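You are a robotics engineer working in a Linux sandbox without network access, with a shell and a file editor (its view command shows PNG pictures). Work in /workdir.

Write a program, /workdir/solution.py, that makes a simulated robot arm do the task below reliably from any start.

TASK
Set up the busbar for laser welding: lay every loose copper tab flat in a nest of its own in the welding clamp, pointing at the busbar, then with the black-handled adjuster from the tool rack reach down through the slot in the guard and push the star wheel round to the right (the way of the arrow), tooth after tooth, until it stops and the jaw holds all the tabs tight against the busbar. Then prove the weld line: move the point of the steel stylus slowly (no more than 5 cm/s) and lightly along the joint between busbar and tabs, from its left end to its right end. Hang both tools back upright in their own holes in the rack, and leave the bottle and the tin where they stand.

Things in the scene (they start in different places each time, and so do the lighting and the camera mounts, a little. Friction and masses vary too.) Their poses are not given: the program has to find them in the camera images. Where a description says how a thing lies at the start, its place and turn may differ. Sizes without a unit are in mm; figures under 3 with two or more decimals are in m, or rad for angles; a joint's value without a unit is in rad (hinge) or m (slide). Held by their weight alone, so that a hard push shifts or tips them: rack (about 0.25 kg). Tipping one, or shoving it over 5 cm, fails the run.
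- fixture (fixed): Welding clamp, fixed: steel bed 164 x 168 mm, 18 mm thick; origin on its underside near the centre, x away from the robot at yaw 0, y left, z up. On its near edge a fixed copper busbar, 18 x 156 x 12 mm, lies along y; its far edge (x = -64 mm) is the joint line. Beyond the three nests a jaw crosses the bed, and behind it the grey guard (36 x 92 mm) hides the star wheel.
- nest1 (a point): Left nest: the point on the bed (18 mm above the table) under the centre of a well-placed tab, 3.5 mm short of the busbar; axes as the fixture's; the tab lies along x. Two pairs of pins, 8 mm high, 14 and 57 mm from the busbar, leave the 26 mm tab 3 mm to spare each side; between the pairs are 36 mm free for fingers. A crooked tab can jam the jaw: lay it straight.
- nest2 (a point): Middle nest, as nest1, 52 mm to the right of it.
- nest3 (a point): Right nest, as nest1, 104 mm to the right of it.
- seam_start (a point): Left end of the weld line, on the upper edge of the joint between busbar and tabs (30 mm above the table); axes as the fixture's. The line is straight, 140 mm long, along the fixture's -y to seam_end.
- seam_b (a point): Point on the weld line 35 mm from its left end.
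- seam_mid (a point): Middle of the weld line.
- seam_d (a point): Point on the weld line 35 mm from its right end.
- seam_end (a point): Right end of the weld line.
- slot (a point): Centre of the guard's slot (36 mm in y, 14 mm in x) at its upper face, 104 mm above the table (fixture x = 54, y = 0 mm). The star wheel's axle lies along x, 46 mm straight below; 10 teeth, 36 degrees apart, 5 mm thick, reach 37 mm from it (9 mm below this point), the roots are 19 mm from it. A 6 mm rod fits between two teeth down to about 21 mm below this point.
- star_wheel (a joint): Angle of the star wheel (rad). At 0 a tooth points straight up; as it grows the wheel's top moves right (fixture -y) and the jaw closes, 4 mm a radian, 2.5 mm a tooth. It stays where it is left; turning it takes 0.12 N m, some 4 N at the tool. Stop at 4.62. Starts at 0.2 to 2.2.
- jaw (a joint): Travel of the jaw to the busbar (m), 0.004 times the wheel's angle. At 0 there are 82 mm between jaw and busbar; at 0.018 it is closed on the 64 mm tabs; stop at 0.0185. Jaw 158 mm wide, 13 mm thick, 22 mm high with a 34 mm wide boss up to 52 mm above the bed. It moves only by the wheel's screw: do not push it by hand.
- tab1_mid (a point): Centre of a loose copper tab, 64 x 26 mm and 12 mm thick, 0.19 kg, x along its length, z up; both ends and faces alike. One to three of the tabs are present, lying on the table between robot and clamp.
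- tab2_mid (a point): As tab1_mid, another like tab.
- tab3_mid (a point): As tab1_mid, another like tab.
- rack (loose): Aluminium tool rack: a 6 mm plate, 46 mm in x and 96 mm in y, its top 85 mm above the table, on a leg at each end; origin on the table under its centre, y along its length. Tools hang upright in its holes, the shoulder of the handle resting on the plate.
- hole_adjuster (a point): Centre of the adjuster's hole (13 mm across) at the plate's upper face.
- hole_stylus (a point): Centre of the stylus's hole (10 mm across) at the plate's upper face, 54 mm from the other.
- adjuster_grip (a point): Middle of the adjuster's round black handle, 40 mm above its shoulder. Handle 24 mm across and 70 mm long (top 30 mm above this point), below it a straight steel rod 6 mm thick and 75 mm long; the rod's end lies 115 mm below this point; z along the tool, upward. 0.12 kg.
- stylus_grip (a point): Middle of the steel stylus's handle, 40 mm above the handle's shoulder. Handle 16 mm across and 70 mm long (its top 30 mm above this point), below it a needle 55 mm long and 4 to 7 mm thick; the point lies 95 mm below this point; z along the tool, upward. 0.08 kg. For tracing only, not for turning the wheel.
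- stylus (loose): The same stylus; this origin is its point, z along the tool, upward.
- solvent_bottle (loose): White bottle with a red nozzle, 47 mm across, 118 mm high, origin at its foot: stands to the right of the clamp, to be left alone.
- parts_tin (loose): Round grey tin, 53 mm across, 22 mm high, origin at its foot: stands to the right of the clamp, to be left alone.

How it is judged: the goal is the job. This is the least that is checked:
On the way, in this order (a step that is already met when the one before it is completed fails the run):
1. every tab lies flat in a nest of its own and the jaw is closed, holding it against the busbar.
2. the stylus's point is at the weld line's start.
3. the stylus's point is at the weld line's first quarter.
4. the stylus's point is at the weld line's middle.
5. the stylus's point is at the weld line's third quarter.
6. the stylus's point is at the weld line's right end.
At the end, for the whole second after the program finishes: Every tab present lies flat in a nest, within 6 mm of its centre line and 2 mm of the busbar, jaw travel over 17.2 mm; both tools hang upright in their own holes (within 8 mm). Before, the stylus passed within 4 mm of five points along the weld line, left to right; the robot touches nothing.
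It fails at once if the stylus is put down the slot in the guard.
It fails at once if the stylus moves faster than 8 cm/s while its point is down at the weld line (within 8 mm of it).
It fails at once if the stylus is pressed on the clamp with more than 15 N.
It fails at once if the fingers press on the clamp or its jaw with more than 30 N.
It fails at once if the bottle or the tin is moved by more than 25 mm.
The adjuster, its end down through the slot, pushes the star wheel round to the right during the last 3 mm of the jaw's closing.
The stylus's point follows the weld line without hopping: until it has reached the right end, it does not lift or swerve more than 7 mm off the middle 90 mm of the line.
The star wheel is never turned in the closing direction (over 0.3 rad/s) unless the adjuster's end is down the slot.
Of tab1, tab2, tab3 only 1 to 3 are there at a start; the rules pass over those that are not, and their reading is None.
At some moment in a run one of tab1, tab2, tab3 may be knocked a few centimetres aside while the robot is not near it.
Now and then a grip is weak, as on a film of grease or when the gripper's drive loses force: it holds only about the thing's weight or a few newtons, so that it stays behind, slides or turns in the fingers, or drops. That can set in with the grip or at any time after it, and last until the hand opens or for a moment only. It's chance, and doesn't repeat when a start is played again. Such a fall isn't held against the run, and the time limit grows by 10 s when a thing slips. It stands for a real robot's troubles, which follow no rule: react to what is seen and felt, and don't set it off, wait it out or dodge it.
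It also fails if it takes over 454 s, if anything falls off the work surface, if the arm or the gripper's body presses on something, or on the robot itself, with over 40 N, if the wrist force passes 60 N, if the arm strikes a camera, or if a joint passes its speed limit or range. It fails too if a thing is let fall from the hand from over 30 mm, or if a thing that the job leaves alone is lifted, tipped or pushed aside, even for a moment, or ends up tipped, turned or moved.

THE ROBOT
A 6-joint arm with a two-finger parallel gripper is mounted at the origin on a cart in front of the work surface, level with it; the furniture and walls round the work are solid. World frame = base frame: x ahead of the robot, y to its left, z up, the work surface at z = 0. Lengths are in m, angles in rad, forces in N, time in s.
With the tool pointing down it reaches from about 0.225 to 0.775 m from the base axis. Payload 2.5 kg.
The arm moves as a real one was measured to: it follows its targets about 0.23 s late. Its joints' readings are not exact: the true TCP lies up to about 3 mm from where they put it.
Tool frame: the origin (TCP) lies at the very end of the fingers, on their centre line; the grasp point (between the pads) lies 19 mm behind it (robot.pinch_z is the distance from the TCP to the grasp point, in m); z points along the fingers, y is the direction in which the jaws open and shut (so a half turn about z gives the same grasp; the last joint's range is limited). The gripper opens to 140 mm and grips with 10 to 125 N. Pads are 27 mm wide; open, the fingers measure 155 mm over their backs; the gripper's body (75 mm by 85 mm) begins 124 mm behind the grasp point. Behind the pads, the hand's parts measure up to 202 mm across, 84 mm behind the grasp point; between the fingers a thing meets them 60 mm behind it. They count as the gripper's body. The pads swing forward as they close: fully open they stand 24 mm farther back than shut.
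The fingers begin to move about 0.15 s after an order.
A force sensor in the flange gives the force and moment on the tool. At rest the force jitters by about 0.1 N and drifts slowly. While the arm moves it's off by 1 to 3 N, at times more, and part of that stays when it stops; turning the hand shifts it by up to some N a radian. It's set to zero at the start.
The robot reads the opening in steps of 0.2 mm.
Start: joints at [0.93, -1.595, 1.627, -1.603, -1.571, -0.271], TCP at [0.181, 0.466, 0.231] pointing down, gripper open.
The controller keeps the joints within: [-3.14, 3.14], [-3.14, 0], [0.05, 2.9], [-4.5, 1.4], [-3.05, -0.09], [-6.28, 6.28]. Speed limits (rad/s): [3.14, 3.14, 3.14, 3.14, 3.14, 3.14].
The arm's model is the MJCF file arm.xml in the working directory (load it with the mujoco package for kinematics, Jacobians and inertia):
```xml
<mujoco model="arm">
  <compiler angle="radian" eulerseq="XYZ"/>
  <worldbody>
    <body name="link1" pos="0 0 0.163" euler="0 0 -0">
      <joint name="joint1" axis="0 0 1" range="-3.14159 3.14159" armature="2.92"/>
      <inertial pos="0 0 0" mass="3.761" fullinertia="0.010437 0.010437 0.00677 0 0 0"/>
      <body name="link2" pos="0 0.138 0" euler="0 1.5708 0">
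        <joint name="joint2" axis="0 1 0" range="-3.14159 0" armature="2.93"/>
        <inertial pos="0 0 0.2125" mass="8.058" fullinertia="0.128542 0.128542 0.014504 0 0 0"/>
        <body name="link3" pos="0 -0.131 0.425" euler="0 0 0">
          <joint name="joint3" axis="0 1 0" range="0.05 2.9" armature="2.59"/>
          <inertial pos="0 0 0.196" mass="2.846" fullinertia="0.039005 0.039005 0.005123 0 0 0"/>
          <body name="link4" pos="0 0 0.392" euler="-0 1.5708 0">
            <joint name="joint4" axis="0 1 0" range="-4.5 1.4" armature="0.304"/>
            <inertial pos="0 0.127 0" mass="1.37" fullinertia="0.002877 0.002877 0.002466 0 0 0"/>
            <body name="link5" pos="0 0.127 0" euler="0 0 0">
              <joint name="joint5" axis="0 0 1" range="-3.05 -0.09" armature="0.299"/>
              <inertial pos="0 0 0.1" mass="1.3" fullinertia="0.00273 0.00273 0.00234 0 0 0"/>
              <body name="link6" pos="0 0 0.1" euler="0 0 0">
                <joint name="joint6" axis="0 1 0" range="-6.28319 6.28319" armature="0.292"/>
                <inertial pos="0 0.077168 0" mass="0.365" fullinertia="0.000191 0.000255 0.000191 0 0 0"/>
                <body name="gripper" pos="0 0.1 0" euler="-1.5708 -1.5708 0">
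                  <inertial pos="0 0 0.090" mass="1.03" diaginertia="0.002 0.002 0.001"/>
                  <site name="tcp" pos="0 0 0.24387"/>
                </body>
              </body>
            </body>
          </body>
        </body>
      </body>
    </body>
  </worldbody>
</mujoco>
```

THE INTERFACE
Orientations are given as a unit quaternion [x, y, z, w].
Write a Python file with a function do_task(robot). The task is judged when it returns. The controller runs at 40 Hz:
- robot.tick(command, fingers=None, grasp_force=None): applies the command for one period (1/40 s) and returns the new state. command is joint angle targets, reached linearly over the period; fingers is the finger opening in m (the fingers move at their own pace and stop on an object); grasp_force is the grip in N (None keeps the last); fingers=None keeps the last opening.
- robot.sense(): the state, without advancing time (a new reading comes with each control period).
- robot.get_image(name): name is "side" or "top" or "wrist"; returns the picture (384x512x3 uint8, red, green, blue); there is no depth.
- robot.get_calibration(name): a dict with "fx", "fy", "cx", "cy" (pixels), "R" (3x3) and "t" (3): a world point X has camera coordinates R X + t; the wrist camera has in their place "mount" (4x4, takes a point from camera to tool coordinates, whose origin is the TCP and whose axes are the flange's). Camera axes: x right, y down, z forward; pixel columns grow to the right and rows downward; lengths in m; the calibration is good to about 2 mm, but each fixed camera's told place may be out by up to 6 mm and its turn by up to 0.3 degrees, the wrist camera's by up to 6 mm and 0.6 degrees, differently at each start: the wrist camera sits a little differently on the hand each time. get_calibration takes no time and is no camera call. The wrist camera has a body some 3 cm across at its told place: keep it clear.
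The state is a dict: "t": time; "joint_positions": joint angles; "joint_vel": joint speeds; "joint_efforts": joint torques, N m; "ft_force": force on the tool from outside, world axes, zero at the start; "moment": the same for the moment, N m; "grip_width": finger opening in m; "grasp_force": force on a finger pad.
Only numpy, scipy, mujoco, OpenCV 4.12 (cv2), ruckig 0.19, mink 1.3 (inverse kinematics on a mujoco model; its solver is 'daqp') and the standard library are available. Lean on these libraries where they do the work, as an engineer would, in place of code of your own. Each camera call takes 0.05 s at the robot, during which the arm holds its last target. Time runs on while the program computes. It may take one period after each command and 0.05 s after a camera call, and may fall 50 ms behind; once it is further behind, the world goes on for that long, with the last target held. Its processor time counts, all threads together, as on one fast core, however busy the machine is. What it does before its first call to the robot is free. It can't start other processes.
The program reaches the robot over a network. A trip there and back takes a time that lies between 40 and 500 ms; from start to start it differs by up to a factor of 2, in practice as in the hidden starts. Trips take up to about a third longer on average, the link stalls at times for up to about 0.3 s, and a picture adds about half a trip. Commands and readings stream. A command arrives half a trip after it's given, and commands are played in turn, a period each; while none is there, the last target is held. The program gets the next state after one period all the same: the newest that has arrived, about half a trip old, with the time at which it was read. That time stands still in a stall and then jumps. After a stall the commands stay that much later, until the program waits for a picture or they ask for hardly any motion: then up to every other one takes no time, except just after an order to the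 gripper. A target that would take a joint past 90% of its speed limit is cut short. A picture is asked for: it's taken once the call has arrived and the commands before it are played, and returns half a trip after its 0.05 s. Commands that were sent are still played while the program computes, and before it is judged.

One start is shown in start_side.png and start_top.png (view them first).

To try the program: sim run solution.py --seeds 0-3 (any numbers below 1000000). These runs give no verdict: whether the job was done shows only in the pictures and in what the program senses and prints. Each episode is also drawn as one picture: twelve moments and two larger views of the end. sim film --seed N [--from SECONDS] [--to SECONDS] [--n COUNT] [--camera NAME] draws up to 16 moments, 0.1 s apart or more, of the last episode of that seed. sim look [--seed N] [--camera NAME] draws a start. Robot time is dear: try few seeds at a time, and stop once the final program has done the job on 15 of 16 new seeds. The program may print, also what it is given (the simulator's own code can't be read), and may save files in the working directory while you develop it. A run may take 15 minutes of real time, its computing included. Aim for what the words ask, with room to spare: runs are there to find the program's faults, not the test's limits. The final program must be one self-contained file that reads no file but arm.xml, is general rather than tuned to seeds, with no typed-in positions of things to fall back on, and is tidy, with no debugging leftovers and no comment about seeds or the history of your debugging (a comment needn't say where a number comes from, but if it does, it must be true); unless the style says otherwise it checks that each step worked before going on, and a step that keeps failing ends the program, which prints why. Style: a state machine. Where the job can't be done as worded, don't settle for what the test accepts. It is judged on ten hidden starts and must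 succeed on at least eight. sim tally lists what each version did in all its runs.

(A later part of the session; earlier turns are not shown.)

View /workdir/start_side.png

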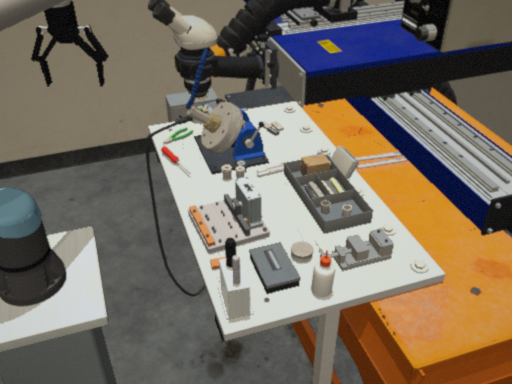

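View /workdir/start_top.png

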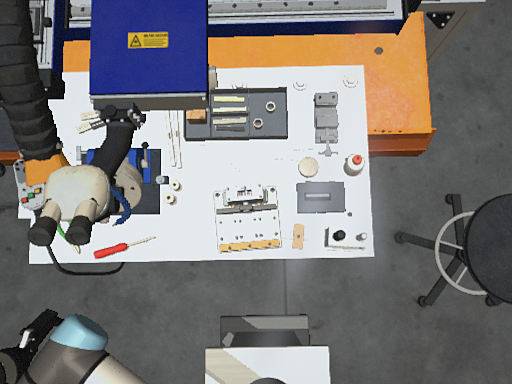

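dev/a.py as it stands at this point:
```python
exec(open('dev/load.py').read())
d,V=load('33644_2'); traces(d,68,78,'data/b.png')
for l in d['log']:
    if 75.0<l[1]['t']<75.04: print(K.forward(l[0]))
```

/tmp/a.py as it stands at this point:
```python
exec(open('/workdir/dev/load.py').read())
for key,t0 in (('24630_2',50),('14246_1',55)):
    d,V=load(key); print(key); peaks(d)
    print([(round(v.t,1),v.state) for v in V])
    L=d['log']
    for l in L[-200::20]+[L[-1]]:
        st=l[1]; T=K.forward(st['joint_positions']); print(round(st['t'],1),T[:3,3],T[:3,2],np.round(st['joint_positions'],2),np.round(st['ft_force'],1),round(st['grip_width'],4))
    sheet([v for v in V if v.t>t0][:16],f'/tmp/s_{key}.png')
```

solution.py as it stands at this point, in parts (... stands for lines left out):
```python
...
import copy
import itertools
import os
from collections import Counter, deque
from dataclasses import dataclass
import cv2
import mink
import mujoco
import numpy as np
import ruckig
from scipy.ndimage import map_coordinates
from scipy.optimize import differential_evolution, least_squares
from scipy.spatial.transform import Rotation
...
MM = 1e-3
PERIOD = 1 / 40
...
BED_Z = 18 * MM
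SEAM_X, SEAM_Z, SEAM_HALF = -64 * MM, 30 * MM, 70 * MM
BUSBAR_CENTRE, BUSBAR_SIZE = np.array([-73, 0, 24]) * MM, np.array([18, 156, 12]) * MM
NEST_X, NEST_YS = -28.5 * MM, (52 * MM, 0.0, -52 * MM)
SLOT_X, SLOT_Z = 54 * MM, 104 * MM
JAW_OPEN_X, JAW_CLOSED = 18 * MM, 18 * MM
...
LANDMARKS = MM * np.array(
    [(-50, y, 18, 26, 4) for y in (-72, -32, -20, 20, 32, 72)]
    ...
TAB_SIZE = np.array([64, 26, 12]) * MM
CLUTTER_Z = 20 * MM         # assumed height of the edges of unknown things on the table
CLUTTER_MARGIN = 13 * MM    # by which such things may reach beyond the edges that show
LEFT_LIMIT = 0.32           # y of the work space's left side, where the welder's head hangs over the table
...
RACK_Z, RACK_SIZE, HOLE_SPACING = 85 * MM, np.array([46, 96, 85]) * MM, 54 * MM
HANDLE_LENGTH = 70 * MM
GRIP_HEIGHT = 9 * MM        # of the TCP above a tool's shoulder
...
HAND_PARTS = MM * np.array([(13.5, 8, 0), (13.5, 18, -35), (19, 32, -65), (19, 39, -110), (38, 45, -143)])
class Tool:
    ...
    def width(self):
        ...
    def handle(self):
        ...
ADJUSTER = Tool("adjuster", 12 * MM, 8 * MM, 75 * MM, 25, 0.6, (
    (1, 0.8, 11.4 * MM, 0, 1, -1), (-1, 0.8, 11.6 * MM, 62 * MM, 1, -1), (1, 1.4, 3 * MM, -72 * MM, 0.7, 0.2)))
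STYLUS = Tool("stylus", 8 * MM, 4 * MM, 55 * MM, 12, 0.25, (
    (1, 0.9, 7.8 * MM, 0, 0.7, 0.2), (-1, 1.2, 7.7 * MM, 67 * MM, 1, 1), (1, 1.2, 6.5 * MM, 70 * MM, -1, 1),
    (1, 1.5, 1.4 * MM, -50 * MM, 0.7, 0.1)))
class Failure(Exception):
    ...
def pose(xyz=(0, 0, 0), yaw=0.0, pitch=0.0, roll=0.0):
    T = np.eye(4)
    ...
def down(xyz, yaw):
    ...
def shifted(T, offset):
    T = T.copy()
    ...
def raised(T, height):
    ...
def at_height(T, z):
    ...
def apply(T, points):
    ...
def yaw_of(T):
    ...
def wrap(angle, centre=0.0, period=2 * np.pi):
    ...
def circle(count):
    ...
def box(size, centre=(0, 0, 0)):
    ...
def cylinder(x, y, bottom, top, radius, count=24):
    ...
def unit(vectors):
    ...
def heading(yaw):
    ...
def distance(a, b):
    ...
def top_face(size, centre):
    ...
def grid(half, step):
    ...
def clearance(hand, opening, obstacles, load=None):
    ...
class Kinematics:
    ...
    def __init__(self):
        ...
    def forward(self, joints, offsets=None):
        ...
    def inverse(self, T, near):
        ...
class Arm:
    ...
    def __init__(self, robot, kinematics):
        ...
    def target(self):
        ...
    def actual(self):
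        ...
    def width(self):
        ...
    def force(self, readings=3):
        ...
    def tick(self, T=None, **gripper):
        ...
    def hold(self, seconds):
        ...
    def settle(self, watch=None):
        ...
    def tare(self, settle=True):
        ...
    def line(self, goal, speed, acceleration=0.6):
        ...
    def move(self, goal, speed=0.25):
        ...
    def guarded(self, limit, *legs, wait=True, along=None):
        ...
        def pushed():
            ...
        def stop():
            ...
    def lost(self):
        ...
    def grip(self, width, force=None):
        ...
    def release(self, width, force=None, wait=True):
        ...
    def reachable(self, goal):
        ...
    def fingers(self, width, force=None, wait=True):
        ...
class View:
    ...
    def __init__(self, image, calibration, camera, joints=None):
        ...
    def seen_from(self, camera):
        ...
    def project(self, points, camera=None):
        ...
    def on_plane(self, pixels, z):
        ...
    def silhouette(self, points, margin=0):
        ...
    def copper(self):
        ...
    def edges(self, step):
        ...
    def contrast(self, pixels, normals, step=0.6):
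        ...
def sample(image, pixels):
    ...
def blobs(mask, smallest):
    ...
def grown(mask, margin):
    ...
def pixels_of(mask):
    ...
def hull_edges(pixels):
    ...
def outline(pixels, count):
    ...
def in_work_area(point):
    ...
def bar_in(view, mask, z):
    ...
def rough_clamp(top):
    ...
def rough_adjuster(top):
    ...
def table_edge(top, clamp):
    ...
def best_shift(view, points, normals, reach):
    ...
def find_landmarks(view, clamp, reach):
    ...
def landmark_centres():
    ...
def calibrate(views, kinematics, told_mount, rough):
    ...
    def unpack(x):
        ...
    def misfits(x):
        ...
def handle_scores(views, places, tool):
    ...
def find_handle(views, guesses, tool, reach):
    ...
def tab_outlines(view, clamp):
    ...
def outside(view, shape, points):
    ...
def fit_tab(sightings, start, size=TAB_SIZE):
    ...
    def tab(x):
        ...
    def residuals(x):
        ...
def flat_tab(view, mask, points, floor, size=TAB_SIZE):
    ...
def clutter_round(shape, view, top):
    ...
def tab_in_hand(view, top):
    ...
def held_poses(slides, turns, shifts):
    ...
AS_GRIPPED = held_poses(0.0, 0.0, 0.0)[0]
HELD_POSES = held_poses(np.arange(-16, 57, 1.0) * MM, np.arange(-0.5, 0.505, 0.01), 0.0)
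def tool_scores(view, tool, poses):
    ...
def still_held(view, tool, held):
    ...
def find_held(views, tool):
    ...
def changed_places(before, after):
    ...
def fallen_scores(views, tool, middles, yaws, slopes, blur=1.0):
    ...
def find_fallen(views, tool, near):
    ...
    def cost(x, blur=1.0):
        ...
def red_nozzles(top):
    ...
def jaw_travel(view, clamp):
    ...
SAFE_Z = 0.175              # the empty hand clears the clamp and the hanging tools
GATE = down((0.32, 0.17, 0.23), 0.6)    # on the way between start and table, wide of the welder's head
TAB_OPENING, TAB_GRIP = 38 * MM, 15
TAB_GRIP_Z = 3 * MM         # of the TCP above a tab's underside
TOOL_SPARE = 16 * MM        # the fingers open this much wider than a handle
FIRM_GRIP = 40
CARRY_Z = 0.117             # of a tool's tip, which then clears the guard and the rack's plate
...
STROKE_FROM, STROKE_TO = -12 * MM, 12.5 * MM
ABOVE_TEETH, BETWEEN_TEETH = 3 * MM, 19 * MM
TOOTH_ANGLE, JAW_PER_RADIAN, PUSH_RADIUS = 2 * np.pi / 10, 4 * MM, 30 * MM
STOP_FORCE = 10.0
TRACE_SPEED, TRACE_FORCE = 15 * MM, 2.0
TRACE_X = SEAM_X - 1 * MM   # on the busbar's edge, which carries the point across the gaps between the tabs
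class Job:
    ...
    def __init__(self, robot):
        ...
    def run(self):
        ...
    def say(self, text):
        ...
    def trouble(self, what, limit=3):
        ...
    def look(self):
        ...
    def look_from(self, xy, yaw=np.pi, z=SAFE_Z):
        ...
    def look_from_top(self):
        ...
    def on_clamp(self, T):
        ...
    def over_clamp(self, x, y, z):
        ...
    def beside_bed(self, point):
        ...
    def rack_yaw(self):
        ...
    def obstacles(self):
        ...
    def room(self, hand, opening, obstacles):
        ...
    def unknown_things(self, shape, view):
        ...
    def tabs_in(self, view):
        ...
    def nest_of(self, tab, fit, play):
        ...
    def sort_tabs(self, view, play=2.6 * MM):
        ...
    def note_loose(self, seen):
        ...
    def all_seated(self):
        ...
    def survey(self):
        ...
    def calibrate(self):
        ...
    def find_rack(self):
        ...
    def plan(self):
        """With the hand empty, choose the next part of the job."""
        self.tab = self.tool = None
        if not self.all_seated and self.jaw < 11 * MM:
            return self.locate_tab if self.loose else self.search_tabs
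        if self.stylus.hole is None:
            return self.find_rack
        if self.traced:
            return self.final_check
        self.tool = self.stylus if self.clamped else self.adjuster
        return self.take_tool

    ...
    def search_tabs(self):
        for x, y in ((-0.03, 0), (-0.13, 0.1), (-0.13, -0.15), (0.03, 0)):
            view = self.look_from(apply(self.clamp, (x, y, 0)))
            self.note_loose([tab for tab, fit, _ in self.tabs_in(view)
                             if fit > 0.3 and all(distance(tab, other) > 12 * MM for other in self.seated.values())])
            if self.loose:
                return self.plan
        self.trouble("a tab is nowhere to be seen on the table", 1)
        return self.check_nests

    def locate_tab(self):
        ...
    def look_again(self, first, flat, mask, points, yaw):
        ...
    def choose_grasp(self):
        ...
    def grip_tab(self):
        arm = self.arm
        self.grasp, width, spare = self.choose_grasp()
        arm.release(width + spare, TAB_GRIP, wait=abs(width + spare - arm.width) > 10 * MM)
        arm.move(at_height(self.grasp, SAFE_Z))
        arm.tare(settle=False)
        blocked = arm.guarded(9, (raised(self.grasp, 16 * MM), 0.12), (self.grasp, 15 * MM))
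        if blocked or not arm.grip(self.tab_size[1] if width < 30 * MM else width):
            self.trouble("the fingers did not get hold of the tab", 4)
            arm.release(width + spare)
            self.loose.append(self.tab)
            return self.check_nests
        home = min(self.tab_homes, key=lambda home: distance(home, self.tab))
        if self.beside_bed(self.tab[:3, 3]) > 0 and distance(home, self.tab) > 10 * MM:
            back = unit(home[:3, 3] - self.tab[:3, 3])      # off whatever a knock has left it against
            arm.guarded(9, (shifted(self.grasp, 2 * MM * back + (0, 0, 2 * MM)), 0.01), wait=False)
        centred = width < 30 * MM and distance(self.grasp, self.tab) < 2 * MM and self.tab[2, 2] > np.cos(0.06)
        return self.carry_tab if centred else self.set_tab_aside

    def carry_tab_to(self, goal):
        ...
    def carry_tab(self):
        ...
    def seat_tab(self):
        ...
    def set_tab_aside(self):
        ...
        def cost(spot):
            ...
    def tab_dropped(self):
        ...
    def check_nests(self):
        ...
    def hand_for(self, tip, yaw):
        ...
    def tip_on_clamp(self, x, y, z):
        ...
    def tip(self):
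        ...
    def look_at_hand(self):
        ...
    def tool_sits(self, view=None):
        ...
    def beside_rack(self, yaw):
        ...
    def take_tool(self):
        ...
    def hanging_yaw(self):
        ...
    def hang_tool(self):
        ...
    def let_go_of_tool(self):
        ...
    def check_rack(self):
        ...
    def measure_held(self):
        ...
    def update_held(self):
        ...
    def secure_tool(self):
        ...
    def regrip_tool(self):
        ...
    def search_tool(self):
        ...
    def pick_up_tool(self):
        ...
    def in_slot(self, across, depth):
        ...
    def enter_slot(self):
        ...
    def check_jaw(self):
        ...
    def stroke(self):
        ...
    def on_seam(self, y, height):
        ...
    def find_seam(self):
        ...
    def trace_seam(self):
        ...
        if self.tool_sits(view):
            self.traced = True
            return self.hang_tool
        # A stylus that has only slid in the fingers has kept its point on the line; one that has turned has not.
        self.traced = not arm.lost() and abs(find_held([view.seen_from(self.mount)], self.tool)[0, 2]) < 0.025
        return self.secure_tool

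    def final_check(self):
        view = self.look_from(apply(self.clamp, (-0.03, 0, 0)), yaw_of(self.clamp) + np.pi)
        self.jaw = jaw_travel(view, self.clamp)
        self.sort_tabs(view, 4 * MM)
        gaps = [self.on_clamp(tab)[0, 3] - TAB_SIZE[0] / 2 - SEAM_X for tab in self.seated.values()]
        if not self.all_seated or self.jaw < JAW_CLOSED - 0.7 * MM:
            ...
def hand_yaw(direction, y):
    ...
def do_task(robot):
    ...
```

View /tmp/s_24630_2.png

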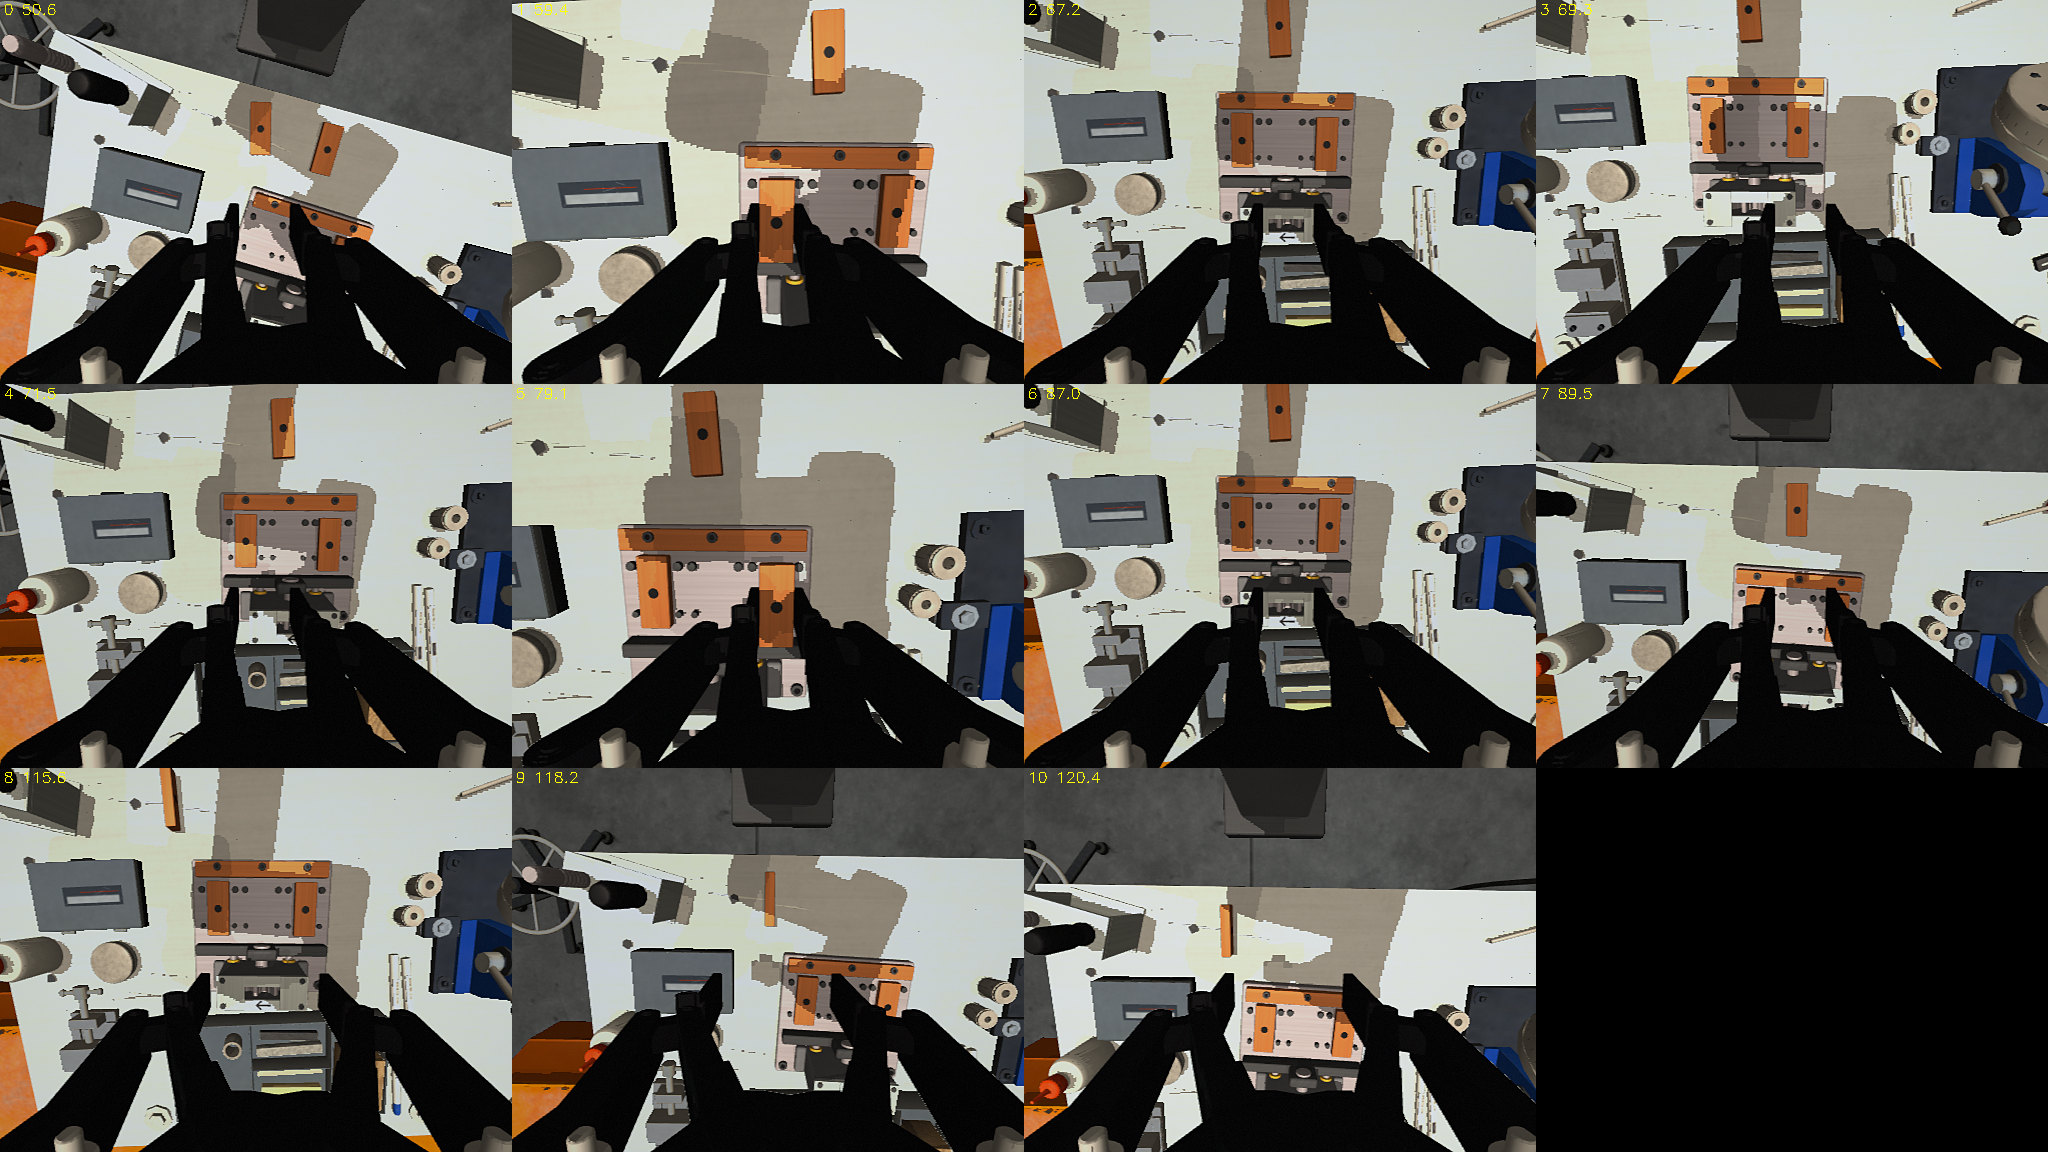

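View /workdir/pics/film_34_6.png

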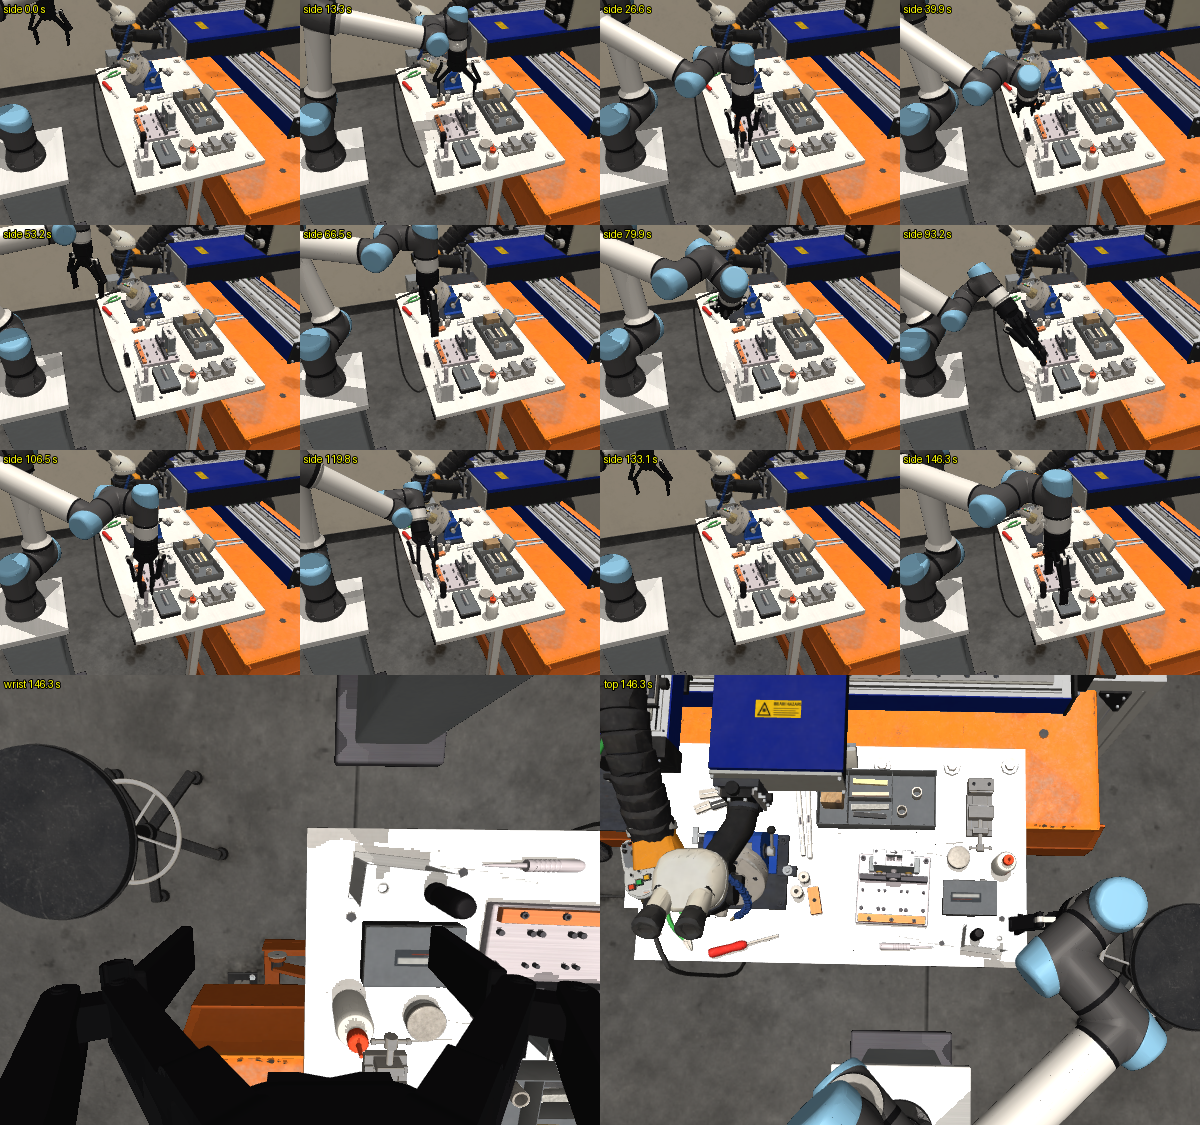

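```bash
cd /workdir && cat > /tmp/a.py <<'E'
exec(open('/workdir/dev/load.py').read())
d,V=load('24630_2'); j=job(d); j.jaw=jaw_travel(V[2],j.clamp); print(j.jaw)
for v in V:
    if v.state in('check_nests',) or 69<v.t<72:
        for tab,fit,_ in j.tabs_in(v):
            l=j.on_clamp(tab); print(round(v.t,1),(l[:3,3]*1000).round(1),round(wrap(yaw_of(l),0,np.pi),3),round(fit,2),j.nest_of(tab,fit,2.6e-3))
d,V=load('4513_3'); j=job(d)
T=[s for s in d['shots'] if s['n']=='top']
c=d['cal']['top']; W=np.eye(4); W[:3,:3],W[:3,3]=c['R'],c['t']
T=[View(s['im'],c,np.linalg.inv(W)) for s in T]
for t in T[1:]:
    print([t.on_plane(p,.02).round(3) for p in changed_places(T[0],t)])
ch=T[-1].log-T[0].log; print(np.median(ch))
cv2.imwrite('/tmp/b.png',cv2.resize(np.hstack([T[0].image[130:280,180:400,::-1],T[-1].image[130:280,180:400,::-1],np.dstack([np.abs(ch[130:280,180:400])*800]*3)]),None,fx=3,fy=3))
print([(round(v.t,1),v.state) for v in V], d['holes'])
E
python3 /tmp/a.py
```

View /tmp/b.png

```text
0.0036999999999999984
28.5 [-155.1  -95.6    6. ] 0.299 0.89 None
28.5 [-153.    -8.7    6. ] 0.065 0.86 None
28.5 [-172.7   78.5    6. ] -1.066 0.84 None
48.0 [-155.1  -95.6    6. ] 0.3 0.89 None
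48.0 [-153.    -8.7    6. ] 0.065 0.87 None
48.0 [-26.9  51.8  24. ] 0.004 1.0 0.052000000000000005
67.2 [-153.    -8.6    6. ] 0.065 0.87 None
67.2 [-27.8 -51.8  24. ] -0.002 1.0 -0.052000000000000005
67.2 [-23.9  48.8  24. ] -0.0 1.0 None
69.3 [-136.3   -7.2    6. ] 0.052 0.83 None
69.3 [-28.2 -51.7  24. ] -0.007 1.0 -0.052000000000000005
69.3 [-24.1  49.1  24. ] 0.003 1.0 None
71.5 [-157.5   -9.2    6. ] 0.069 1.0 None
71.5 [-27.7 -52.1  24. ] -0.004 1.0 -0.052000000000000005
71.5 [-23.7  48.6  24. ] 0.001 1.0 None
87.0 [-153.    -8.7    6. ] 0.065 0.87 None
87.0 [-27.8 -51.9  24. ] -0.004 1.0 -0.052000000000000005
87.0 [-27.2  51.8  24. ] -0.004 1.0 0.052000000000000005
115.6 [-152.2 -102.8    6. ] 0.058 0.59 None
115.6 [-27.8 -51.7  24. ] -0.003 1.0 -0.052000000000000005
115.6 [-27.2  51.9  24. ] -0.005 1.0 0.052000000000000005
[array([0.415, 0.003, 0.02 ]), array([ 0.449, -0.171,  0.02 ])]
[array([ 0.442, -0.225,  0.02 ]), array([0.413, 0.014, 0.02 ])]
0.0
[(4.8, 'calibrate'), (7.9, 'calibrate'), (11.1, 'calibrate'), (14.0, 'calibrate'), (18.0, 'find_rack'), (21.1, 'find_rack'), (30.1, 'take_tool'), (46.2, 'check_rack'), (49.2, 'check_rack'), (60.7, 'search_tool'), (63.1, 'search_tool'), (65.5, 'search_tool'), (103.0, 'check_rack'), (111.5, 'take_tool'), (124.5, 'check_rack'), (127.6, 'check_rack'), (139.0, 'search_tool'), (141.4, 'search_tool'), (143.9, 'search_tool')] (array([ 0.4417, -0.1593]), array([ 0.436 , -0.2129]))
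[ WARN:0@2.515] global loadsave.cpp:1063 imwrite_ Unsupported depth image for selected encoder is fallbacked to CV_8U.
```

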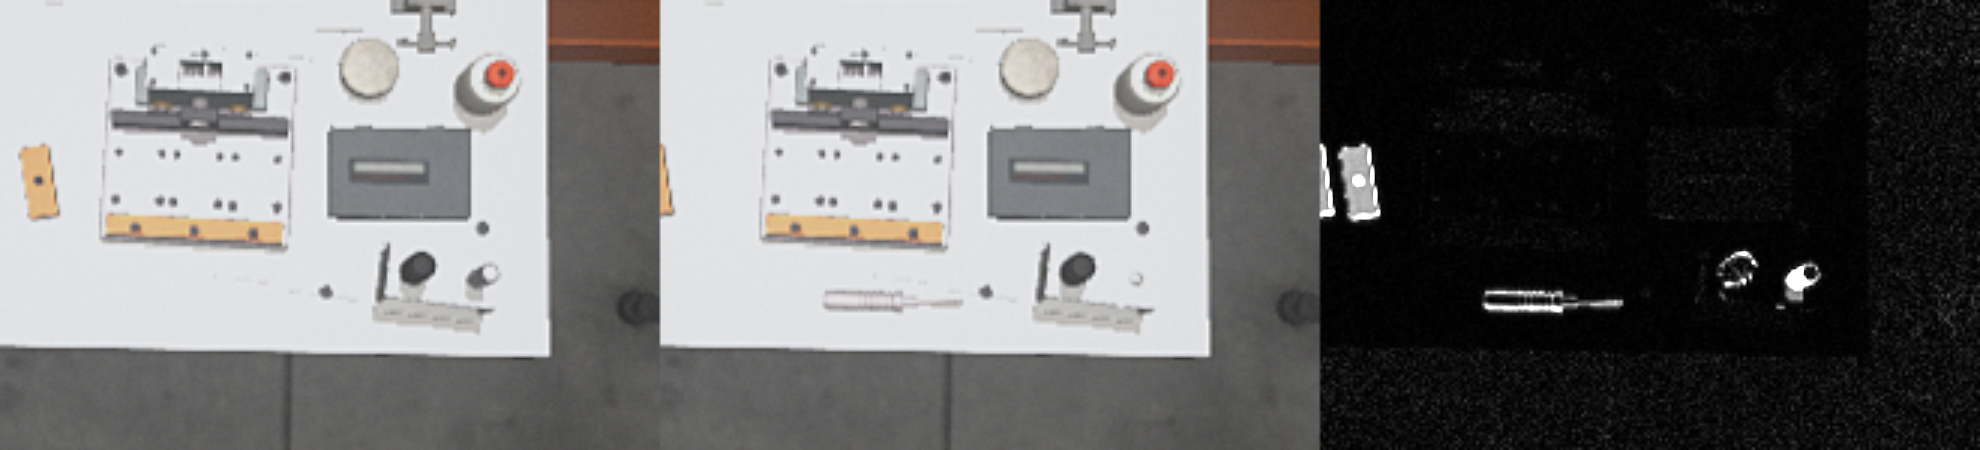

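```bash
cd /workdir && ls data; cat > /tmp/a.py <<'E'
exec(open('/workdir/dev/load.py').read())
import os
for f in sorted(glob.glob('/workdir/data/r_*_*.pkl')):
    key=os.path.basename(f)[2:-4]
    try: d,V=load(key); j=job(d)
    except Exception as e: continue
    V=[v for v in V if v.state in('check_jaw','final_check')]
    if not V: continue
    print(key)
    for v in V:
        j.jaw=jaw_travel(v,j.clamp); s=''
        for tab,fit,_ in j.tabs_in(v):
            l=j.on_clamp(tab)
            if abs(l[0,3]+.03)<.02: s+=f' | {l[0,3]*1e3:.1f} {l[1,3]*1e3:.1f} {wrap(yaw_of(l),0,np.pi):+.3f} {fit:.2f}'
        print(f'  {v.t:.0f} {j.jaw*1e3:.1f}',s)
E
python3 /tmp/a.py
```

```text
a.png
b.png
m.png
p0_side.png
p0_top.png
p0_wrist.png
p1_528971.pkl
p2_25288.pkl
r_14246_0.pkl
r_14246_1.pkl
r_1588_0.pkl
r_21176.pkl
r_21176_0.pkl
r_21176_1.pkl
r_21176_2.pkl
r_21176_3.pkl
r_23970_0.pkl
r_23970_1.pkl
r_23970_2.pkl
r_23970_3.pkl
r_24630.pkl
r_24630_0.pkl
r_24630_1.pkl
r_24630_2.pkl
r_25288_0.pkl
r_33644.pkl
r_33644_0.pkl
r_33644_1.pkl
r_33644_2.pkl
r_33644_3.pkl
r_4513.pkl
r_4513_0.pkl
r_4513_1.pkl
r_4513_2.pkl
r_4513_3.pkl
r_589_0.pkl
14246_0
  97 2.4  | -26.8 -51.6 +0.001 1.00 | -27.2 0.2 +0.004 1.00 | -26.9 51.9 -0.001 1.00
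  110 4.7  | -26.9 -51.6 +0.001 1.00 | -27.1 0.2 +0.003 1.00 | -27.1 52.0 -0.003 1.00
  119 7.2  | -26.9 -51.6 +0.000 1.00 | -27.1 0.2 +0.003 1.00 | -27.1 52.0 -0.000 1.00
  128 9.6  | -26.9 -51.6 +0.002 1.00 | -27.1 0.2 +0.003 1.00 | -27.3 52.0 -0.001 1.00
  137 12.1  | -27.0 -51.5 +0.001 1.00 | -27.1 0.2 +0.003 1.00 | -27.3 52.0 -0.001 1.00
  146 14.6  | -28.7 -51.5 -0.001 1.00 | -28.2 0.2 +0.002 0.89 | -28.5 52.0 -0.001 1.00
  156 17.2  | -31.2 -51.5 -0.000 1.00 | -32.6 0.2 +0.003 1.00 | -31.1 52.0 -0.001 1.00
  164 18.0  | -32.4 -51.5 -0.001 1.00 | -33.6 0.3 +0.000 0.98 | -32.4 52.0 -0.001 1.00
  180 15.6  | -32.2 -51.8 -0.001 1.00 | -32.1 0.0 +0.001 1.00 | -32.2 51.8 +0.001 1.00
  196 17.2  | -32.0 -51.5 +0.000 1.00 | -32.7 0.2 +0.002 1.00 | -32.0 52.0 +0.000 1.00
  204 18.0  | -32.4 -51.5 -0.001 1.00 | -33.7 0.3 -0.002 0.96 | -32.4 52.0 -0.001 1.00
  220 15.6  | -32.2 -51.8 -0.002 1.00 | -32.1 0.0 +0.001 1.00 | -32.2 51.8 +0.001 1.00
  236 17.2  | -32.0 -51.5 -0.000 1.00 | -32.7 0.2 +0.002 1.00 | -32.0 52.0 -0.000 1.00
  244 18.0  | -32.4 -51.5 -0.002 1.00 | -33.6 0.3 +0.000 0.98 | -32.5 52.0 +0.001 1.00
  260 15.6  | -32.2 -51.8 -0.002 1.00 | -32.1 0.0 +0.000 1.00 | -32.2 51.8 +0.001 1.00
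  276 17.2  | -32.0 -51.5 -0.000 1.00 | -32.7 0.2 +0.002 1.00 | -32.0 52.0 -0.000 1.00
  284 18.0  | -32.4 -51.5 -0.001 1.00 | -33.6 0.3 -0.000 0.99 | -32.5 52.0 +0.002 1.00
  300 15.6  | -32.3 -51.8 -0.001 1.00 | -32.1 0.0 +0.001 1.00 | -32.2 51.8 +0.003 1.00
  316 17.2  | -32.0 -51.5 +0.000 1.00 | -32.7 0.2 +0.002 1.00 | -32.0 52.0 -0.002 1.00
  324 18.0  | -32.4 -51.5 -0.001 1.00 | -33.7 0.3 +0.000 0.97 | -32.4 52.0 -0.001 1.00
  341 15.6  | -32.3 -51.8 -0.001 1.00 | -32.1 0.0 +0.000 1.00 | -32.2 51.8 +0.001 1.00
  356 17.2  | -32.0 -51.5 -0.001 1.00 | -32.7 0.2 +0.003 1.00 | -32.0 52.0 +0.000 1.00
  365 18.0  | -32.4 -51.5 -0.000 1.00 | -33.7 0.3 -0.002 0.96 | -32.4 52.0 +0.002 1.00
  381 15.6  | -32.2 -51.8 -0.002 1.00 | -32.1 0.0 +0.000 1.00 | -32.2 51.8 +0.001 1.00
  396 17.2  | -32.0 -51.5 -0.000 1.00 | -32.7 0.2 +0.002 1.00 | -32.0 52.0 -0.000 1.00
  404 18.0  | -32.5 -51.5 +0.001 1.00 | -33.6 0.3 -0.003 0.99 | -32.4 52.0 +0.001 1.00
  421 15.6  | -32.3 -51.8 -0.001 1.00 | -32.1 0.0 +0.001 1.00 | -32.2 51.8 +0.001 1.00
  436 17.2  | -32.0 -51.5 -0.001 1.00 | -32.7 0.2 +0.001 1.00 | -32.0 52.0 -0.000 1.00
  444 18.0  | -32.4 -51.5 +0.001 1.00 | -33.7 0.3 -0.003 0.96 | -32.4 52.0 -0.001 1.00
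1588_0
  118 8.5  | -27.3 -51.5 +0.006 1.00 | -27.1 0.2 +0.001 1.00 | -25.3 51.9 +0.007 1.00
  130 9.7  | -27.4 -51.5 +0.004 1.00 | -27.1 0.3 +0.004 1.00 | -25.2 52.1 +0.008 1.00
  139 12.2  | -27.4 -51.5 +0.004 1.00 | -27.1 0.3 +0.006 1.00 | -26.0 52.1 +0.001 1.00
  148 14.6  | -28.8 -51.4 +0.002 1.00 | -30.6 0.2 +0.002 1.00 | -28.8 52.2 +0.000 1.00
  157 17.3  | -31.1 -51.4 +0.000 1.00 | -33.5 0.2 +0.004 0.96 | -31.9 52.1 +0.001 1.00
  166 18.1  | -32.4 -51.3 -0.002 1.00 | -34.0 0.3 +0.004 0.98 | -32.3 52.1 -0.000 1.00
  238 18.1  | -32.0 -51.5 +0.002 1.00 | -33.2 0.1 +0.005 1.00 | -32.7 51.9 +0.001 1.00
21176_1
  115 6.7  | -28.1 -51.4 -0.001 1.00 | -27.3 0.2 -0.003 1.00 | -27.3 52.1 -0.003 1.00
  126 7.6  | -28.2 -51.5 -0.001 1.00 | -27.5 0.3 -0.001 1.00 | -27.3 52.1 -0.004 1.00
  135 10.0  | -28.2 -51.5 -0.002 1.00 | -27.5 0.3 -0.001 1.00 | -27.3 52.1 -0.005 1.00
  144 12.5  | -28.2 -51.5 -0.002 1.00 | -27.6 0.3 -0.002 1.00 | -27.3 52.1 -0.005 1.00
  154 15.1  | -29.1 -51.5 +0.002 1.00 | -30.7 0.3 -0.001 0.99 | -28.8 52.0 -0.003 1.00
  167 17.7  | -32.3 -51.5 +0.001 1.00 | -33.2 0.3 +0.000 0.97 | -31.4 52.1 -0.004 1.00
  175 18.3  | -32.2 -51.4 -0.004 1.00 | -33.9 0.2 -0.002 0.99 | -32.4 52.1 -0.001 1.00
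  246 18.3  | -32.2 -51.7 +0.001 1.00 | -33.0 0.0 +0.000 1.00 | -32.2 51.9 -0.002 1.00
23970_0
  54 6.9  | -32.1 51.3 -0.001 1.00
  72 7.2  | -32.2 51.2 +0.005 1.00
  84 9.7  | -32.2 51.2 +0.005 1.00
  93 12.5  | -32.2 51.2 +0.006 1.00
  102 15.0  | -32.2 51.2 +0.005 1.00
  115 17.4  | -32.2 51.2 +0.006 1.00
  123 18.4  | -32.7 51.4 -0.001 1.00
  192 18.4  | -32.4 51.3 +0.002 1.00
24630_0
  98 3.7  | -27.5 -51.6 -0.005 1.00 | -27.3 0.2 -0.003 1.00 | -23.7 48.9 +0.002 1.00
  110 4.9  | -27.4 -51.6 -0.001 1.00 | -27.3 0.3 +0.003 1.00 | -23.7 49.0 +0.002 1.00
  120 7.3  | -27.4 -51.6 -0.002 1.00 | -27.3 0.3 +0.003 1.00 | -23.7 49.0 +0.002 1.00
  129 9.7  | -27.4 -51.6 -0.001 1.00 | -27.3 0.3 +0.003 1.00 | -23.8 49.0 +0.004 1.00
  138 12.2  | -27.5 -51.6 -0.002 1.00 | -27.4 0.3 +0.003 1.00 | -26.0 49.0 +0.004 1.00
  147 14.6  | -29.1 -51.6 +0.001 1.00 | -30.3 0.3 -0.001 1.00 | -28.7 49.0 +0.003 1.00
  156 17.4  | -31.5 -51.6 +0.001 1.00 | -33.4 0.3 -0.000 0.99 | -31.3 49.0 +0.002 1.00
  171 15.8  | -31.4 -51.8 -0.003 1.00 | -31.7 0.1 -0.002 1.00 | -31.0 48.8 +0.005 1.00
  187 17.4  | -31.5 -51.6 +0.001 1.00 | -33.4 0.3 -0.001 0.98 | -31.3 49.0 +0.002 1.00
  202 15.8  | -31.4 -51.8 -0.001 1.00 | -31.7 0.2 -0.003 1.00 | -31.0 48.8 +0.002 1.00
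  217 17.4  | -31.5 -51.6 +0.000 1.00 | -33.4 0.3 -0.001 0.98 | -31.4 49.0 +0.001 1.00
  233 15.8  | -31.3 -51.8 -0.003 1.00 | -31.7 0.2 -0.003 1.00 | -31.0 48.8 +0.001 1.00
  248 17.4  | -31.5 -51.6 +0.001 1.00 | -33.4 0.3 -0.001 0.99 | -31.4 49.1 +0.001 1.00
  264 15.8  | -31.3 -51.8 -0.003 1.00 | -31.7 0.1 -0.003 1.00 | -31.0 48.9 +0.004 1.00
  279 17.3  | -31.5 -51.6 +0.001 1.00 | -33.3 0.3 -0.002 0.99 | -31.4 49.0 -0.000 1.00
  294 15.8  | -31.3 -51.8 -0.002 1.00 | -31.7 0.2 -0.003 1.00 | -31.0 48.9 +0.004 1.00
  310 17.4  | -31.4 -51.6 +0.001 1.00 | -33.4 0.3 -0.001 0.98 | -31.4 49.0 +0.000 1.00
  325 15.8  | -31.3 -51.8 -0.002 1.00 | -31.7 0.1 -0.003 1.00 | -31.0 48.8 +0.002 1.00
  341 17.4  | -31.5 -51.6 +0.000 1.00 | -33.4 0.3 -0.001 0.99 | -31.4 49.0 -0.000 1.00
  356 15.8  | -31.3 -51.8 -0.003 1.00 | -31.7 0.1 -0.002 1.00 | -31.0 48.8 +0.002 1.00
  371 17.3  | -31.4 -51.6 +0.001 1.00 | -33.3 0.3 -0.000 1.00 | -31.4 49.0 -0.000 1.00
  386 15.8  | -31.3 -51.8 -0.003 1.00 | -31.7 0.1 -0.002 1.00 | -31.0 48.9 +0.004 1.00
  402 17.4  | -31.4 -51.6 +0.001 1.00 | -33.4 0.3 -0.001 0.98 | -31.4 49.0 -0.000 1.00
  417 15.8  | -31.3 -51.8 -0.002 1.00 | -31.7 0.1 -0.003 1.00 | -31.0 48.8 +0.003 1.00
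  432 17.3  | -31.5 -51.6 +0.000 1.00 | -33.4 0.3 -0.001 0.99 | -31.4 49.0 +0.001 1.00
  447 15.8  | -31.3 -51.8 -0.003 1.00 | -31.7 0.2 -0.003 1.00 | -31.0 48.8 +0.002 1.00
24630_1
  120 3.7  | -27.6 -51.6 -0.005 1.00 | -27.4 -0.8 +0.005 1.00 | -27.1 52.1 +0.003 1.00
  131 4.9  | -27.5 -51.6 -0.004 1.00 | -27.8 -0.7 +0.007 1.00 | -27.0 52.1 +0.001 1.00
  141 7.3  | -27.5 -51.6 -0.006 1.00 | -27.8 -0.7 +0.007 1.00 | -27.0 52.1 +0.001 1.00
  150 9.8  | -27.5 -51.5 -0.005 1.00 | -27.8 -0.7 +0.007 1.00 | -27.0 52.1 +0.003 1.00
  159 12.2  | -27.6 -51.6 -0.007 1.00 | -27.8 -0.7 +0.007 1.00 | -27.1 52.1 +0.001 1.00
  168 14.7  | -29.2 -51.6 -0.000 1.00 | -30.5 -0.5 +0.002 1.00 | -28.8 52.2 -0.001 1.00
  178 17.5  | -31.5 -51.6 -0.000 1.00 | -33.4 -0.5 +0.003 0.97 | -31.4 52.1 -0.001 1.00
  186 18.2  | -32.8 -51.5 -0.008 1.00 | -34.0 -0.5 -0.004 0.98 | -32.6 52.2 +0.002 1.00
  259 18.0  | -32.1 -51.8 -0.001 1.00 | -33.1 -0.8 +0.001 1.00 | -32.6 52.0 +0.001 1.00
25288_0
  105 6.5  | -27.3 -51.6 -0.003 1.00 | -27.5 -0.1 +0.006 1.00 | -27.4 51.8 -0.002 1.00
  116 7.2  | -27.4 -51.5 -0.001 1.00 | -27.4 -0.0 +0.002 1.00 | -27.5 51.9 -0.001 1.00
  126 10.1  | -27.4 -51.5 -0.000 1.00 | -27.5 0.0 +0.004 1.00 | -27.5 51.9 -0.001 1.00
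  135 12.6  | -27.4 -51.5 -0.001 1.00 | -27.5 -0.0 +0.002 1.00 | -27.5 51.9 +0.001 1.00
  144 15.0  | -29.3 -51.6 +0.001 1.00 | -30.4 0.1 -0.004 1.00 | -29.3 51.9 +0.003 1.00
  154 17.4  | -31.8 -51.6 +0.002 1.00 | -33.1 0.2 -0.004 0.99 | -31.9 51.9 +0.005 1.00
  169 15.4  | -31.7 -51.9 +0.002 1.00 | -31.8 -0.0 +0.005 1.00 | -31.5 51.6 -0.000 1.00
  186 17.4  | -31.9 -51.6 +0.002 1.00 | -33.1 0.1 -0.005 0.99 | -31.9 51.9 +0.004 1.00
  201 15.4  | -31.7 -51.9 +0.003 1.00 | -31.7 -0.0 +0.005 1.00 | -31.5 51.6 -0.000 1.00
  218 17.4  | -31.9 -51.6 +0.002 1.00 | -33.1 0.2 -0.005 1.00 | -31.9 51.9 +0.004 1.00
  234 15.4  | -31.7 -51.9 +0.003 1.00 | -31.8 -0.0 +0.005 1.00 | -31.6 51.6 +0.001 1.00
  250 17.4  | -31.9 -51.6 +0.002 1.00 | -33.1 0.2 -0.004 0.99 | -31.9 51.9 +0.005 1.00
  266 15.4  | -31.7 -51.9 +0.002 1.00 | -31.8 -0.0 +0.005 1.00 | -31.5 51.6 -0.000 1.00
  282 17.4  | -31.9 -51.6 +0.002 1.00 | -33.1 0.1 -0.005 1.00 | -31.9 51.8 +0.005 1.00
  298 15.4  | -31.7 -51.9 +0.002 1.00 | -31.8 -0.0 +0.005 1.00 | -31.5 51.6 -0.000 1.00
  314 17.4  | -31.9 -51.6 +0.002 1.00 | -33.1 0.2 -0.005 1.00 | -31.9 51.9 +0.006 1.00
  330 15.4  | -31.7 -51.9 +0.002 1.00 | -31.7 -0.0 +0.005 1.00 | -31.5 51.6 -0.000 1.00
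  346 17.4  | -31.9 -51.6 +0.002 1.00 | -33.1 0.2 -0.004 1.00 | -31.9 51.9 +0.005 1.00
  362 15.4  | -31.7 -51.9 +0.002 1.00 | -31.7 -0.0 +0.005 1.00 | -31.5 51.6 -0.000 1.00
  379 17.4  | -31.8 -51.6 +0.002 1.00 | -33.1 0.1 -0.005 1.00 | -31.9 51.8 +0.006 1.00
  394 15.4  | -31.7 -51.9 +0.002 1.00 | -31.8 -0.0 +0.005 1.00 | -31.6 51.6 +0.001 1.00
  411 17.4  | -31.8 -51.6 +0.002 1.00 | -33.1 0.2 -0.004 1.00 | -31.9 51.9 +0.004 1.00
  426 15.4  | -31.7 -51.9 +0.003 1.00 | -31.8 -0.0 +0.005 1.00 | -31.5 51.6 -0.000 1.00
  443 17.4  | -31.9 -51.6 +0.002 1.00 | -33.0 0.2 -0.004 1.00 | -31.9 51.9 +0.004 1.00
33644_0
  105 5.6  | -19.5 49.1 +0.001 1.00
  117 7.7  | -21.2 49.3 +0.005 1.00
  126 10.1  | -23.8 49.2 +0.004 1.00
  136 12.8  | -26.5 49.3 +0.001 1.00
  145 15.2  | -29.1 49.3 +0.003 1.00
  158 17.7  | -31.6 49.3 +0.001 1.00
  166 18.7  | -32.6 49.3 -0.001 1.00
  287 18.5  | -32.4 49.1 +0.001 1.00
4513_0
  59 3.2  | -27.4 51.7 +0.007 1.00
  71 5.0  | -27.4 51.8 +0.011 1.00
  81 6.4  | -27.3 52.1 +0.006 1.00
4513_1
  59 3.2  | -25.4 51.6 +0.010 1.00
  69 4.6  | -25.5 51.5 +0.007 1.00
  77 7.0  | -25.5 51.6 +0.008 1.00
  132 6.9  | -25.5 51.5 +0.012 1.00
  141 7.2  | -25.5 51.5 +0.007 1.00
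  149 9.8  | -25.5 51.6 +0.008 1.00
  157 12.3  | -26.2 51.6 +0.002 1.00
  165 14.7  | -28.5 51.6 +0.001 1.00
  173 17.5  | -31.2 51.6 +0.002 1.00
  183 18.2  | -32.3 51.8 +0.003 1.00
589_0
  103 1.0  | -25.4 -51.7 +0.006 1.00 | -27.2 0.0 +0.006 1.00 | -27.2 51.8 +0.005 1.00
  115 2.2  | -25.5 -51.6 +0.010 1.00 | -27.2 0.1 +0.004 1.00 | -27.2 51.8 +0.004 1.00
  124 4.7  | -25.5 -51.6 +0.012 1.00 | -27.2 0.1 +0.004 1.00 | -27.2 51.9 +0.004 1.00
  133 7.1  | -25.5 -51.6 +0.010 1.00 | -27.2 0.1 +0.004 1.00 | -27.2 51.9 +0.004 1.00
  142 9.6  | -25.5 -51.6 +0.010 1.00 | -27.2 0.1 +0.004 1.00 | -27.2 51.9 +0.002 1.00
  152 12.1  | -25.9 -51.5 -0.002 1.00 | -27.3 0.1 +0.004 1.00 | -27.2 51.8 +0.004 1.00
  161 14.5  | -28.7 -51.5 -0.002 1.00 | -30.5 0.1 +0.004 0.95 | -28.4 51.9 -0.002 1.00
  170 17.0  | -31.3 -51.5 -0.003 1.00 | -33.0 0.1 +0.001 0.99 | -31.3 51.9 +0.000 1.00
  179 18.2  | -32.3 -51.4 -0.000 1.00 | -33.9 0.1 +0.000 0.96 | -32.5 51.9 +0.003 1.00
  251 18.1  | -32.5 -51.5 -0.002 1.00 | -33.1 -0.0 +0.002 1.00 | -32.0 51.8 +0.003 1.00
```

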